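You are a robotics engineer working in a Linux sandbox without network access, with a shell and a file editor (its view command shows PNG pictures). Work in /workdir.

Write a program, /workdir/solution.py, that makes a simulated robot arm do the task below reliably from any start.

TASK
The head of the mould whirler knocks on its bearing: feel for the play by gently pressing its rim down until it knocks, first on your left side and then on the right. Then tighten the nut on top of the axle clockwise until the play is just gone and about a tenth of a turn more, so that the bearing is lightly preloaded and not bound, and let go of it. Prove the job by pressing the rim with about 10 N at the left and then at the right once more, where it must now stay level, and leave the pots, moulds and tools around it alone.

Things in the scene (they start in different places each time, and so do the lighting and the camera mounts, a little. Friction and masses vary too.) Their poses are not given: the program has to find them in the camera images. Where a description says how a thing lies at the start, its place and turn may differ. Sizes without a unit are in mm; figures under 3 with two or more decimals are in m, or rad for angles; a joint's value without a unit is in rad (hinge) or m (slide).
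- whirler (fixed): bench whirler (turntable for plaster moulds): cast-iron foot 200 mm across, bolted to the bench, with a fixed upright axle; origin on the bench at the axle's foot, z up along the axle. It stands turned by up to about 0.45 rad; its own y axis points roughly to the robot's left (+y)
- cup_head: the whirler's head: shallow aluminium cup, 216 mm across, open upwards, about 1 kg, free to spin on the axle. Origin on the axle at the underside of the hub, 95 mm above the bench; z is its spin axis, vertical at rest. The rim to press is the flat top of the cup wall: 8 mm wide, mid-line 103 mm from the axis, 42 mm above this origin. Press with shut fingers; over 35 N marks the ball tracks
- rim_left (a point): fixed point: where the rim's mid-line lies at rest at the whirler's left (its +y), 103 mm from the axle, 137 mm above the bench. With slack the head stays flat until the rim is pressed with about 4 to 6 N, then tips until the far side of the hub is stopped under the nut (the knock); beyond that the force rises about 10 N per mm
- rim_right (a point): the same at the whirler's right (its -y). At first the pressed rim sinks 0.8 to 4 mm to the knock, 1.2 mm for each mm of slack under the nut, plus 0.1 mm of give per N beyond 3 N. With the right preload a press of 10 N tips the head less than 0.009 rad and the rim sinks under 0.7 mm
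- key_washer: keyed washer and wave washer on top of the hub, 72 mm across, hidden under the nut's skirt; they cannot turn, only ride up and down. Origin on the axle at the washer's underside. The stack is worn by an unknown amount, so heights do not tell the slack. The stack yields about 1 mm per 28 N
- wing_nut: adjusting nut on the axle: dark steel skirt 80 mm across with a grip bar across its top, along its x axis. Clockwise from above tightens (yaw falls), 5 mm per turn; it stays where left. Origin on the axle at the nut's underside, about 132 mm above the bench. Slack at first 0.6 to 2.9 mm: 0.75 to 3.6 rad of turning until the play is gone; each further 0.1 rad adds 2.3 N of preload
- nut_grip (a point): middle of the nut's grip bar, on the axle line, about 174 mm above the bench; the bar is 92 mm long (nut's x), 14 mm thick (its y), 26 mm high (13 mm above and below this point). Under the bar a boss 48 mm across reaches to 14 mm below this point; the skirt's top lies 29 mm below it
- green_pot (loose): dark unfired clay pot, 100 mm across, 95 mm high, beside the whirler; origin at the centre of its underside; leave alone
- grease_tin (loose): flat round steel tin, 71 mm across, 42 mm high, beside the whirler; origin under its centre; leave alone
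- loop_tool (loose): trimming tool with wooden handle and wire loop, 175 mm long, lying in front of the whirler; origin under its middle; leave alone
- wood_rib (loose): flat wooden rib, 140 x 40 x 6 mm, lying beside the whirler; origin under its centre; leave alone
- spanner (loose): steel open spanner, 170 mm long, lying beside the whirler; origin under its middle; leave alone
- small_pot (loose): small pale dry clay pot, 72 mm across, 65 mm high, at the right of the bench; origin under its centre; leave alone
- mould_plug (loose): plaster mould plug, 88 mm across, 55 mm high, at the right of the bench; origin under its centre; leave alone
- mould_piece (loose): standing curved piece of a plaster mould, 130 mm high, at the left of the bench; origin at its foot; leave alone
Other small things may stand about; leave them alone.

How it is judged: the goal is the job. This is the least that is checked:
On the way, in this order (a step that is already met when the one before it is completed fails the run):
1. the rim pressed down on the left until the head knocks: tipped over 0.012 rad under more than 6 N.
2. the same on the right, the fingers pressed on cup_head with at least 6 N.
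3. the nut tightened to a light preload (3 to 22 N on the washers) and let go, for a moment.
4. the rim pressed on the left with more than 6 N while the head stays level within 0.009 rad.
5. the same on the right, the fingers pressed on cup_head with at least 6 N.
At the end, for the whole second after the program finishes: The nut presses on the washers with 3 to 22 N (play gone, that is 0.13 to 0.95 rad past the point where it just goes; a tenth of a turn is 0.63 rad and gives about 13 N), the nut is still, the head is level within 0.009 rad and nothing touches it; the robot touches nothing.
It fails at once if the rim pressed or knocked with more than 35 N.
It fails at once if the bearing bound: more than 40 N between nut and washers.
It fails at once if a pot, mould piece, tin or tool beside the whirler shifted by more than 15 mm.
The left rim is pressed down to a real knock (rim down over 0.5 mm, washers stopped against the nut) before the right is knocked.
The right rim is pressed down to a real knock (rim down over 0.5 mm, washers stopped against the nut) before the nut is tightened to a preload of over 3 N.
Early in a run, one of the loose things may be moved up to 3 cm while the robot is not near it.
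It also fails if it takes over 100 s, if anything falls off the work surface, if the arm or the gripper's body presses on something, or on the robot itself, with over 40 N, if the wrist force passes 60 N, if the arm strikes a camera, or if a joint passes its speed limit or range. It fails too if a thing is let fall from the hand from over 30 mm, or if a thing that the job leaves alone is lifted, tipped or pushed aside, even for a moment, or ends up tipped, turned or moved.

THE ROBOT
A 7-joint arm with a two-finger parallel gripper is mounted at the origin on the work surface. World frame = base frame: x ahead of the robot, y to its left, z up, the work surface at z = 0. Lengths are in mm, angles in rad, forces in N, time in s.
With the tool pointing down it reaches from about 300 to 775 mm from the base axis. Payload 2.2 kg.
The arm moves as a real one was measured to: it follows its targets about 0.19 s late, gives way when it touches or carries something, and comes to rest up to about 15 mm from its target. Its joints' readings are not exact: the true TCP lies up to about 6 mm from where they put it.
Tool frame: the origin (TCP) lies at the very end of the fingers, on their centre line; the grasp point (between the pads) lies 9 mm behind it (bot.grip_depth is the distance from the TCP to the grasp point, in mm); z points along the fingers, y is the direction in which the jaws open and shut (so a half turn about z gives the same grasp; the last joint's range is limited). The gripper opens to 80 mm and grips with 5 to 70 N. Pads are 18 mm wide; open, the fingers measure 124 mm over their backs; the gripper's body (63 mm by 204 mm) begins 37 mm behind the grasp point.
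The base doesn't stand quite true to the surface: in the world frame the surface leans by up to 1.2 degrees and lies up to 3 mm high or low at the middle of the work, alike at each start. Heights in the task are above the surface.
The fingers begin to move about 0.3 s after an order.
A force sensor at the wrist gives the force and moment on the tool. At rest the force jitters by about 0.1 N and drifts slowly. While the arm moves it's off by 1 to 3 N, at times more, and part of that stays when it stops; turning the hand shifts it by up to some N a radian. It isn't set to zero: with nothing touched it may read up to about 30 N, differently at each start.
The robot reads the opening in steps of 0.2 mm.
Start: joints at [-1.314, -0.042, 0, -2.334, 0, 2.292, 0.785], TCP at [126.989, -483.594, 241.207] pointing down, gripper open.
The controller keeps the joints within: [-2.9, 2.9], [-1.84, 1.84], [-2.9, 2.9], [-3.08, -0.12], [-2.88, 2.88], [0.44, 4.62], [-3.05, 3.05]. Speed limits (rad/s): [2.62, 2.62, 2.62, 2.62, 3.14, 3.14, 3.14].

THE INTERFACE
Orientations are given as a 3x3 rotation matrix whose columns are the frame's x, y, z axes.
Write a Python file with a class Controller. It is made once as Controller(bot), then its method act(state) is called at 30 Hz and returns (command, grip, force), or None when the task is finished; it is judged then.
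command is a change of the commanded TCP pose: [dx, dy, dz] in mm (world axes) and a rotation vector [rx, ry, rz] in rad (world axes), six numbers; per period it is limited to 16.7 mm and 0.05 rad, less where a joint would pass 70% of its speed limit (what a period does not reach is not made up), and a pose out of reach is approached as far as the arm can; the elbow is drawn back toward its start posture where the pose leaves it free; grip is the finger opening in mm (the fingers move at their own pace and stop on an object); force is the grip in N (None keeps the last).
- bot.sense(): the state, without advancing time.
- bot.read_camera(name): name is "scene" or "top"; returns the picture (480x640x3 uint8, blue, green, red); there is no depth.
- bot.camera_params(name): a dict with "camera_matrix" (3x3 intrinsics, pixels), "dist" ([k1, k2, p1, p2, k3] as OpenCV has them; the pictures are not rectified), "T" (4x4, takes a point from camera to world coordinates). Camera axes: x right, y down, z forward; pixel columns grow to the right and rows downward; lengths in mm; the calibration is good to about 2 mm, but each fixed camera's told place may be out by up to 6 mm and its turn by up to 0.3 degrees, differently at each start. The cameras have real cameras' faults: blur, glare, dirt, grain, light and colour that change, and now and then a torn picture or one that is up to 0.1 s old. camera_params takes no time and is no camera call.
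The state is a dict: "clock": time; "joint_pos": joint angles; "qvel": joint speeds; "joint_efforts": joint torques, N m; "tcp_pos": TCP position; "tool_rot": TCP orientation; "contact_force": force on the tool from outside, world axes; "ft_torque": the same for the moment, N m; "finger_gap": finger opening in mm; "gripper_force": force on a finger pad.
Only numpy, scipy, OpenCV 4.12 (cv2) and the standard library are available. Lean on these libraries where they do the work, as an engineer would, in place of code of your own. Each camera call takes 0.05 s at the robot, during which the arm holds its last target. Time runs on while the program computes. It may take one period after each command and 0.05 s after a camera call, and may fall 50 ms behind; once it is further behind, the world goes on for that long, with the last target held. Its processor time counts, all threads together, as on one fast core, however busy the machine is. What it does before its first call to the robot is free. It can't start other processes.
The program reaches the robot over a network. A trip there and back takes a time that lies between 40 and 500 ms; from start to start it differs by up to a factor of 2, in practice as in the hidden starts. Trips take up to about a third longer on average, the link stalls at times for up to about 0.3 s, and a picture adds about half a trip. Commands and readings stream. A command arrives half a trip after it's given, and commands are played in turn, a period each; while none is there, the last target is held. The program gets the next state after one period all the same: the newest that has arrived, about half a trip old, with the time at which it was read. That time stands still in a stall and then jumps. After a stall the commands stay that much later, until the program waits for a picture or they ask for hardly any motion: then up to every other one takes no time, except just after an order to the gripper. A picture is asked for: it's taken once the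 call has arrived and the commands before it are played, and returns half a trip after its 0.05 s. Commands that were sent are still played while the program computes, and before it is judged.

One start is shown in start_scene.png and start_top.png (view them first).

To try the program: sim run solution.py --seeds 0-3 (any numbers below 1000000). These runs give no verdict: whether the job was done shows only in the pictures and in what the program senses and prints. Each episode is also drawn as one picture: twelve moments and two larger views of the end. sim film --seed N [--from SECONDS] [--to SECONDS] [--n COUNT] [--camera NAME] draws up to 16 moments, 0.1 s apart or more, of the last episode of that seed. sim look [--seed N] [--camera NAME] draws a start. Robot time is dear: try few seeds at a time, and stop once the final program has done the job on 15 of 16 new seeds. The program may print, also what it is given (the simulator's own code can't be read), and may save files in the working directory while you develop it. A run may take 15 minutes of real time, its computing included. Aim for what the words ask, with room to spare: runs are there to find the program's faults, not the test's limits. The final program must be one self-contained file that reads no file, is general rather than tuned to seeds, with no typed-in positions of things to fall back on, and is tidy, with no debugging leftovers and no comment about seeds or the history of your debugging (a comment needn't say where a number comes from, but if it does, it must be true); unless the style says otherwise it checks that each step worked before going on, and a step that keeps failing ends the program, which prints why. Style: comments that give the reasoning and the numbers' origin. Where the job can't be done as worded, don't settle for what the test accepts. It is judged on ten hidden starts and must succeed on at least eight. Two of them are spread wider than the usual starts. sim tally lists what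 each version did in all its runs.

View /workdir/start_scene.png

View /workdir/start_top.png

```bash
cd /workdir; ls -la; sim --help; sim run --help; sim look --help; sim film --help; python3 -V; nproc
```

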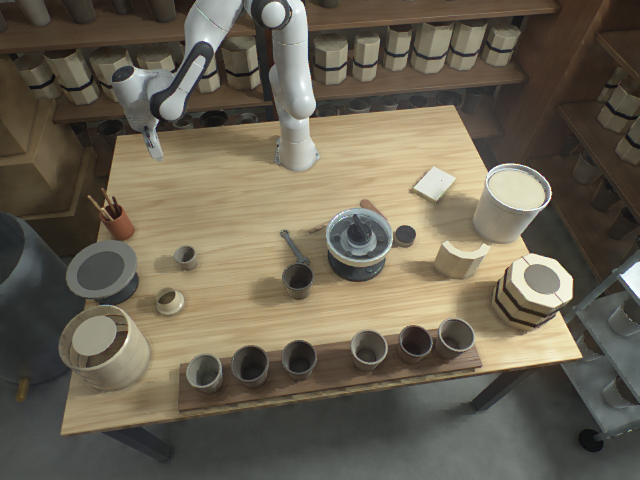

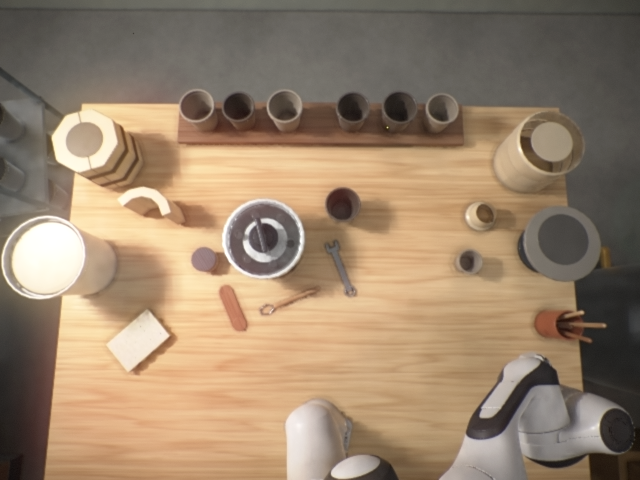

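```text
total 752
drwxr-xr-x  3 agent agent   4096 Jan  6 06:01 .
drwxr-xr-x 23 root  root    4096 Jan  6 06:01 ..
drwxr-xr-x  2 agent agent   4096 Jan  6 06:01 pics
-rw-r--r--  1 agent agent 402295 Jan  1  1970 start_scene.png
-rw-r--r--  1 agent agent 352176 Jan  1  1970 start_top.png
usage: sim [-h] {run,look,film,tally} ...

positional arguments:
  {run,look,film,tally}

options:
  -h, --help            show this help message and exit
usage: sim run [-h] [--seeds SEEDS] [--film] program

positional arguments:
  program

options:
  -h, --help     show this help message and exit
  --seeds SEEDS
  --film
usage: sim look [-h] [--seed SEED] [--camera CAMERA]

options:
  -h, --help       show this help message and exit
  --seed SEED
  --camera CAMERA
usage: sim film [-h] [--seed SEED] [--from START] [--to STOP] [--n N]
                [--camera CAMERA]

options:
  -h, --help       show this help message and exit
  --seed SEED
  --from START
  --to STOP
  --n N
  --camera CAMERA
Python 3.13.15
4
```

```bash
cd /workdir; mkdir -p dev; cat > dev/grab.py <<'E'
import numpy as np, cv2, pickle, time, os
class Controller:
    def __init__(s,bot):
        s.bot=bot
        d={}
        st=bot.sense(); print(st, bot.grip_depth)
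        for n in ('top','scene'):
            d[n+'_p']=bot.camera_params(n); d[n]=[]
            for i in range(4):
                d[n].append(bot.read_camera(n)); print(n,bot.sense()['clock'])
            print(d[n+'_p'])
        k=len([f for f in os.listdir('/workdir/dev') if f.startswith('g_')])
        pickle.dump(d,open('/workdir/dev/g_%02d.pkl'%k,'wb'))
    def act(s,st): return None
E
sim run dev/grab.py --seeds 0-1; ls dev pics; sim look --seed 3 --camera top
python3 -c "
import cv2,numpy as np
a=cv2.imread('start_top.png')[180:300,205:325];b=cv2.imread('start_scene.png')[185:305,300:420]
cv2.imwrite('dev/z.png',cv2.resize(np.hstack([a,b]),None,fx=6,fy=6,interpolation=cv2.INTER_CUBIC))"
```

View /workdir/dev/z.png

```text
seed 0: ran (3.03 s)
  peaks (forces smoothed over 0.04 s; joint_speed as a share of its limit): {'wrist_N': 0.05, 'joint_speed': 0.0}
  printed:
    {'clock': 0.0, 'joint_pos': array([-1.31411586e+00, -4.19310970e-02,  1.30572415e-04, -2.33724406e+00,
            6.39001499e-11,  2.29240597e+00,  7.85430197e-01]), 'qvel': array([-3.50953238e-03, -1.06130530e-03, -2.97212723e-03, -8.96874840e-05,
            1.39987246e-03,  5.41241705e-03,  6.17393113e-04]), 'joint_efforts': array([  0.27249602, -26.72341094,   0.2768932 ,  21.21429371,
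             0.4657094 ,   2.40030091,   0.05930626]), 'tcp_pos': array([ 126.68556962, -482.41215363,  239.99824389]), 'tool_rot': array([[ 2.53964171e-01, -9.67213341e-01, -7.43662319e-04],
           [-9.67209258e-01, -2.53965260e-01,  2.81026729e-03],
           [-2.90699241e-03,  5.56987526e-06, -9.99995775e-01]]), 'contact_force': array([ 3.07092598,  5.76467063, -9.64704225]), 'ft_torque': array([ 0.19185244, -0.01077698,  0.05335349]), 'gripper_force': 0.0, 'finger_gap': 80.602} 8.8
    top 0.15
    top 0.375
    top 0.5917
    top 0.8083
    {'camera_matrix': array([[432.27,   0.  , 321.58],
           [  0.  , 431.83, 240.52],
           [  0.  ,   0.  ,   1.  ]]), 'dist': array([-5.334e-02,  6.130e-02,  9.000e-05,  2.300e-04, -2.032e-02]), 'T': array([[-7.28260701e-03, -9.88587807e-01,  1.50469637e-01,
             3.23840013e+02],
           [-9.99968742e-01,  6.73639368e-03, -4.13945783e-03,
             5.47854255e+00],
           [ 3.07859482e-03, -1.50495080e-01, -9.88605965e-01,
             1.25120251e+03],
           [ 0.00000000e+00,  0.00000000e+00,  0.00000000e+00,
             1.00000000e+00]])}
    scene 1.0333
    scene 1.25
    scene 1.475
    scene 1.675
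    {'camera_matrix': array([[426.07 ,   0.   , 319.585],
           [  0.   , 426.07 , 239.695],
           [  0.   ,   0.   ,   1.   ]]), 'dist': array([0., 0., 0., 0., 0.]), 'T': array([[ 1.48232808e-01,  8.09533363e-01, -5.68051730e-01,
             1.25861357e+03],
           [ 9.88950315e-01, -1.20134030e-01,  8.68624711e-02,
            -1.00983424e+02],
           [ 2.07572463e-03, -5.74650806e-01, -8.18396079e-01,
             1.23855224e+03],
           [ 0.00000000e+00,  0.00000000e+00,  0.00000000e+00,
             1.00000000e+00]])}
seed 1: ran (3.15 s)
  peaks (forces smoothed over 0.04 s; joint_speed as a share of its limit): {'wrist_N': 0.05, 'joint_speed': 0.0}
  printed:
    {'clock': 0.0, 'joint_pos': array([-1.31409654e+00, -4.19133900e-02,  1.03627129e-04, -2.33726329e+00,
            5.45809686e-06,  2.29245707e+00,  7.85392007e-01]), 'qvel': array([-0.00299959,  0.00023376,  0.00368104,  0.00292709,  0.00183761,
            0.00276543,  0.00161646]), 'joint_efforts': array([  0.27710272, -26.6891327 ,   0.29337201,  21.25509813,
             0.49624404,   2.41346616,   0.05876956]), 'tcp_pos': array([ 126.68298354, -482.41452962,  239.98561511]), 'tool_rot': array([[ 2.53990284e-01, -9.67206491e-01, -7.34985487e-04],
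           [-9.67202444e-01, -2.53991348e-01,  2.79789887e-03],
           [-2.89282590e-03,  2.40630580e-07, -9.99995816e-01]]), 'contact_force': array([ 0.82042591, -5.59377066, -2.49026827]), 'ft_torque': array([ 0.01376522, -0.01093311,  0.01771513]), 'gripper_force': 0.0, 'finger_gap': 80.602} 8.8
    top 0.1667
    top 0.4
    top 0.65
    top 0.8667
    {'camera_matrix': array([[432.27,   0.  , 321.58],
           [  0.  , 431.83, 240.52],
           [  0.  ,   0.  ,   1.  ]]), 'dist': array([-5.334e-02,  6.130e-02,  9.000e-05,  2.300e-04, -2.032e-02]), 'T': array([[-1.99414847e-02, -9.87075654e-01,  1.59009403e-01,
             3.06577210e+02],
           [-9.99797338e-01,  2.01267034e-02, -4.45661237e-04,
             1.60765000e+01],
           [-2.76043374e-03, -1.58986065e-01, -9.87276968e-01,
             1.27244908e+03],
           [ 0.00000000e+00,  0.00000000e+00,  0.00000000e+00,
             1.00000000e+00]])}
    scene 1.1167
    scene 1.3417
    scene 1.575
    scene 1.7917
    {'camera_matrix': array([[426.07 ,   0.   , 319.585],
           [  0.   , 426.07 , 239.695],
           [  0.   ,   0.   ,   1.   ]]), 'dist': array([0., 0., 0., 0., 0.]), 'T': array([[ 1.83351353e-01,  7.95843604e-01, -5.77074726e-01,
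             1.26096574e+03],
           [ 9.83040935e-01, -1.46297788e-01,  1.10577927e-01,
            -1.22443287e+02],
           [ 3.57798027e-03, -5.87562691e-01, -8.09170738e-01,
             1.20017384e+03],
           [ 0.00000000e+00,  0.00000000e+00,  0.00000000e+00,
             1.00000000e+00]])}
2 run
dev:
g_00.pkl
g_01.pkl
grab.py

pics:
picture: /workdir/pics/look_1.png
```

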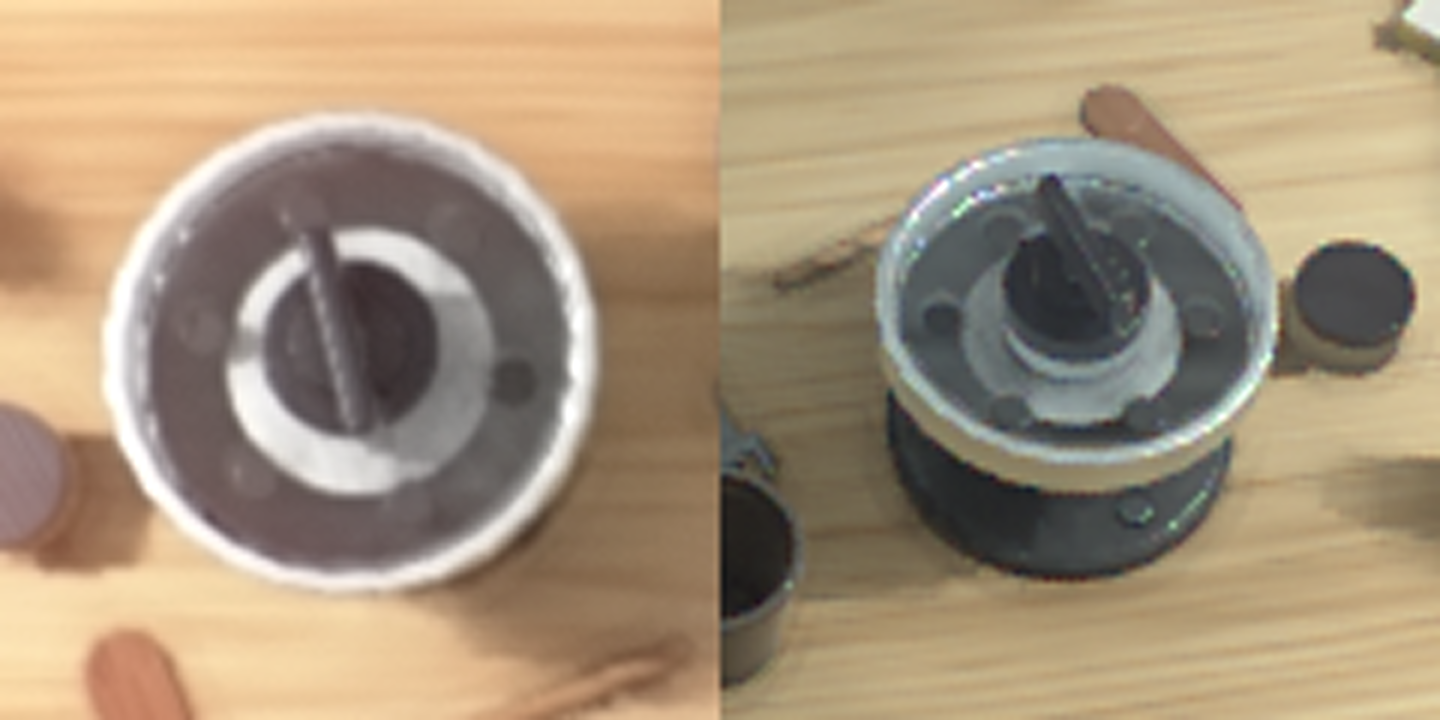

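```bash
cd /workdir; sed -i 's/range(4)/range(3)/; s/; print(st, bot.grip_depth)//; s/; print(n,bot.*//; /print(d\[/d' dev/grab.py; sim run dev/grab.py --seeds 2-13 | grep -c ran
cat > dev/sheet.py <<'E'
import pickle,glob,cv2,numpy as np
fs=sorted(glob.glob('dev/g_*.pkl'))
for n in('top','scene'):
    t=[pickle.load(open(f,'rb'))[n][0][60:360,120:520] for f in fs[:12]]
    cv2.imwrite('dev/s_%s.png'%n,np.vstack([np.hstack(t[i:i+4]) for i in(0,4,8)]))
E
python3 dev/sheet.py; ls dev pics
```

View /workdir/dev/s_top.png

View /workdir/dev/s_scene.png

```text
12
dev:
g_00.pkl
g_01.pkl
g_02.pkl
g_03.pkl
g_04.pkl
g_05.pkl
g_06.pkl
g_07.pkl
g_08.pkl
g_09.pkl
g_10.pkl
g_11.pkl
g_12.pkl
g_13.pkl
grab.py
s_scene.png
s_top.png
sheet.py
z.png

pics:
look_1.png
```

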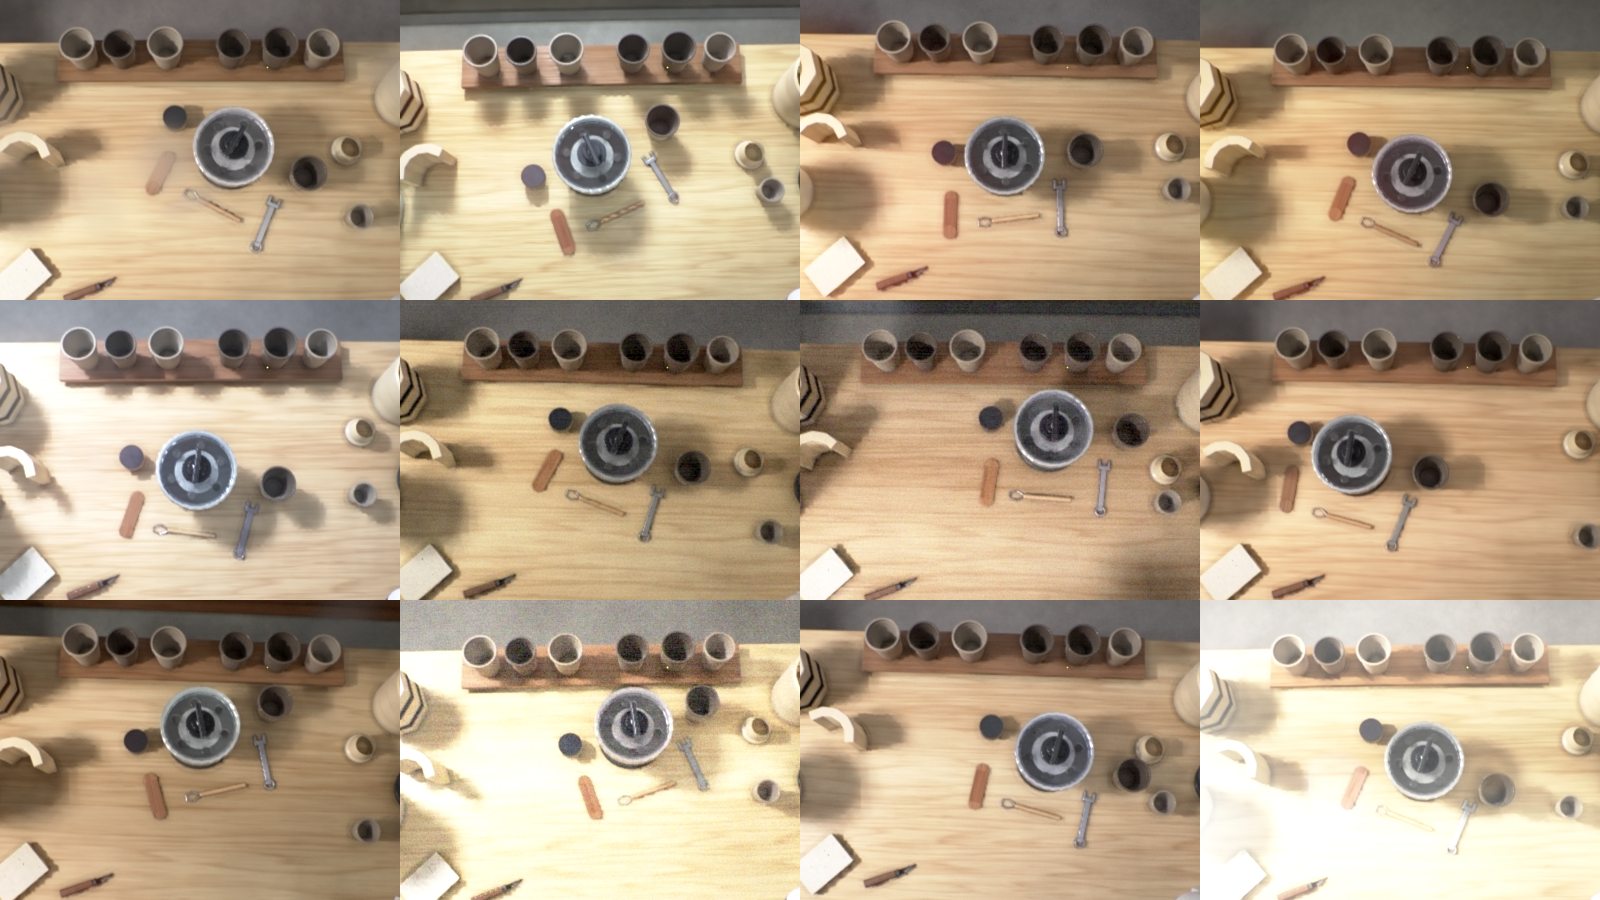

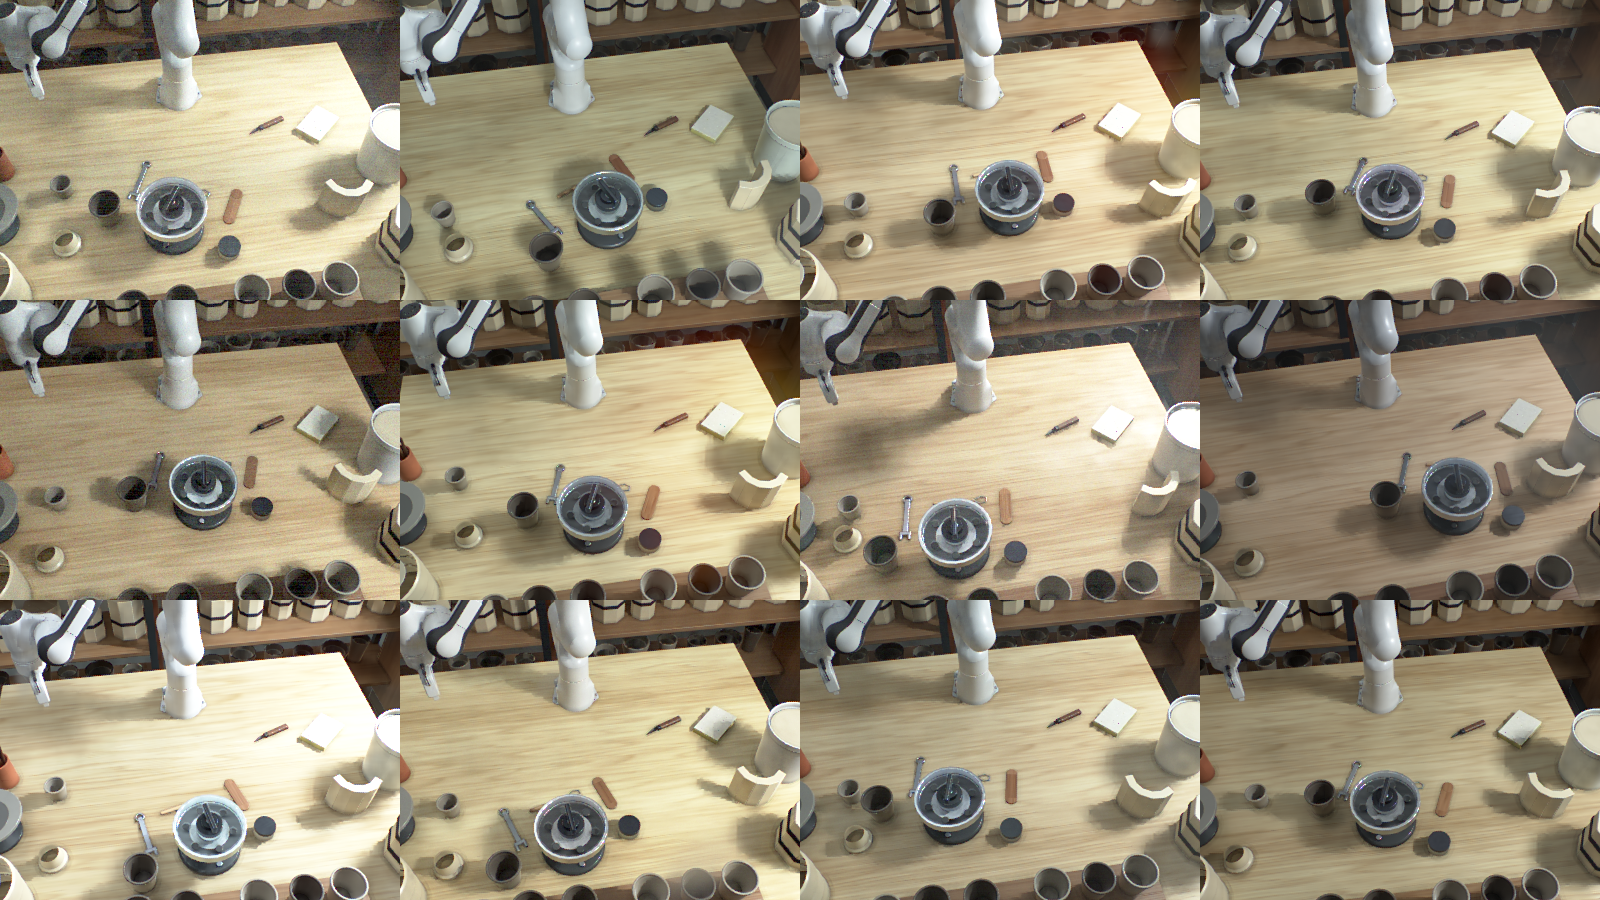

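```bash
cd /workdir; cat > dev/v0.py <<'E'
import pickle,glob,cv2,numpy as np
from scipy import ndimage, optimize
def project(p,P):
    T=np.linalg.inv(p['T']); sh=P.shape[:-1]
    c=P.reshape(-1,3)@T[:3,:3].T+T[:3,3]
    x=c[:,0]/c[:,2];y=c[:,1]/c[:,2];k1,k2,p1,p2,k3=p['dist'];r=x*x+y*y;f=1+r*(k1+r*(k2+r*k3))
    K=p['camera_matrix']
    return np.stack([K[0,0]*(x*f+2*p1*x*y+p2*(r+2*x*x))+K[0,2],K[1,1]*(y*f+p1*(r+2*y*y)+2*p2*x*y)+K[1,2]],-1).reshape(*sh,2).astype(np.float32)
def plan(im,p,xs,ys,z):
    X,Y=np.meshgrid(xs,ys,indexing='ij');uv=project(p,np.stack([X,Y,X*0+z],-1))
    return cv2.remap(im,uv[...,0],uv[...,1],cv2.INTER_CUBIC)
def coarse(im,p):
    s=3.;xs=np.arange(200,900,s);ys=np.arange(-450,450,s)
    g=plan(im,p,xs,ys,137).mean(2)
    a=np.arange(-36,37)*s;r=np.hypot(*np.meshgrid(a,a))
    t=np.interp(r,[0,36,44,56,64,88,99,108],[0,0,.6,.6,.25,.25,1,1]).astype(np.float32)
    m=cv2.matchTemplate(g.astype(np.float32),t,cv2.TM_CCOEFF_NORMED,mask=(r<107).astype(np.float32))
    m=np.nan_to_num(m,posinf=0,neginf=0);i,j=np.unravel_index(m.argmax(),m.shape)
    return np.array([xs[i+36],ys[j+36]]),m.max()
if __name__=='__main__':
  rows=[]
  for f in sorted(glob.glob('dev/g_*.pkl')):
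    d=pickle.load(open(f,'rb'));t=[]
    for n in('top','scene'):
        im=np.mean(d[n],0).astype(np.float32);p=d[n+'_p'];c,q=coarse(im,p);print(f,n,c,q)
        a=np.arange(130,-130,-1.)
        for z in ([137] if n=='top' else [137,20]):
            v=plan(im,p,c[0]+a,c[1]+a,z);t.append(np.clip((v/np.percentile(v,97)).clip(0)**.7*255,0,255).astype(np.uint8))
    rows.append(np.hstack(t))
  cv2.imwrite('dev/z.png',np.hstack([np.vstack(rows[:7]),np.vstack(rows[7:14])]))
E
python3 dev/v0.py
```

View /workdir/dev/z.png

```text
dev/g_00.pkl top [587. -81.] 0.8863989
dev/g_00.pkl scene [581. -81.] 0.80022514
dev/g_01.pkl top [563.  42.] 0.83001363
dev/g_01.pkl scene [581.  33.] 0.6943704
dev/g_02.pkl top [545.  21.] 0.86219364
dev/g_02.pkl scene [551.  24.] 0.7723085
dev/g_03.pkl top [515.  -6.] 0.89789873
dev/g_03.pkl scene [521.  -6.] 0.76368207
dev/g_04.pkl top [515.  21.] 0.8737696
dev/g_04.pkl scene [521.  15.] 0.68583053
dev/g_05.pkl top [602. -39.] 0.8821876
dev/g_05.pkl scene [605. -33.] 0.7788545
dev/g_06.pkl top [ 641. -135.] 0.8579832
dev/g_06.pkl scene [ 653. -135.] 0.78971785
dev/g_07.pkl top [557. 162.] 0.8731069
dev/g_07.pkl scene [563. 165.] 0.7653659
dev/g_08.pkl top [641.   3.] 0.8825693
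dev/g_08.pkl scene [659.   3.] 0.7972659
dev/g_09.pkl top [653. -81.] 0.8744179
dev/g_09.pkl scene [653. -81.] 0.7722108
dev/g_10.pkl top [ 557. -141.] 0.87065786
dev/g_10.pkl scene [ 566. -135.] 0.7311804
dev/g_11.pkl top [545. -39.] 0.88003314
dev/g_11.pkl scene [554. -42.] 0.7525788
dev/g_12.pkl top [572. 117.] 0.87475073
dev/g_12.pkl scene [587. 111.] 0.75249004
dev/g_13.pkl top [644.  69.] 0.83404636
dev/g_13.pkl scene [650.  66.] 0.7873864
```

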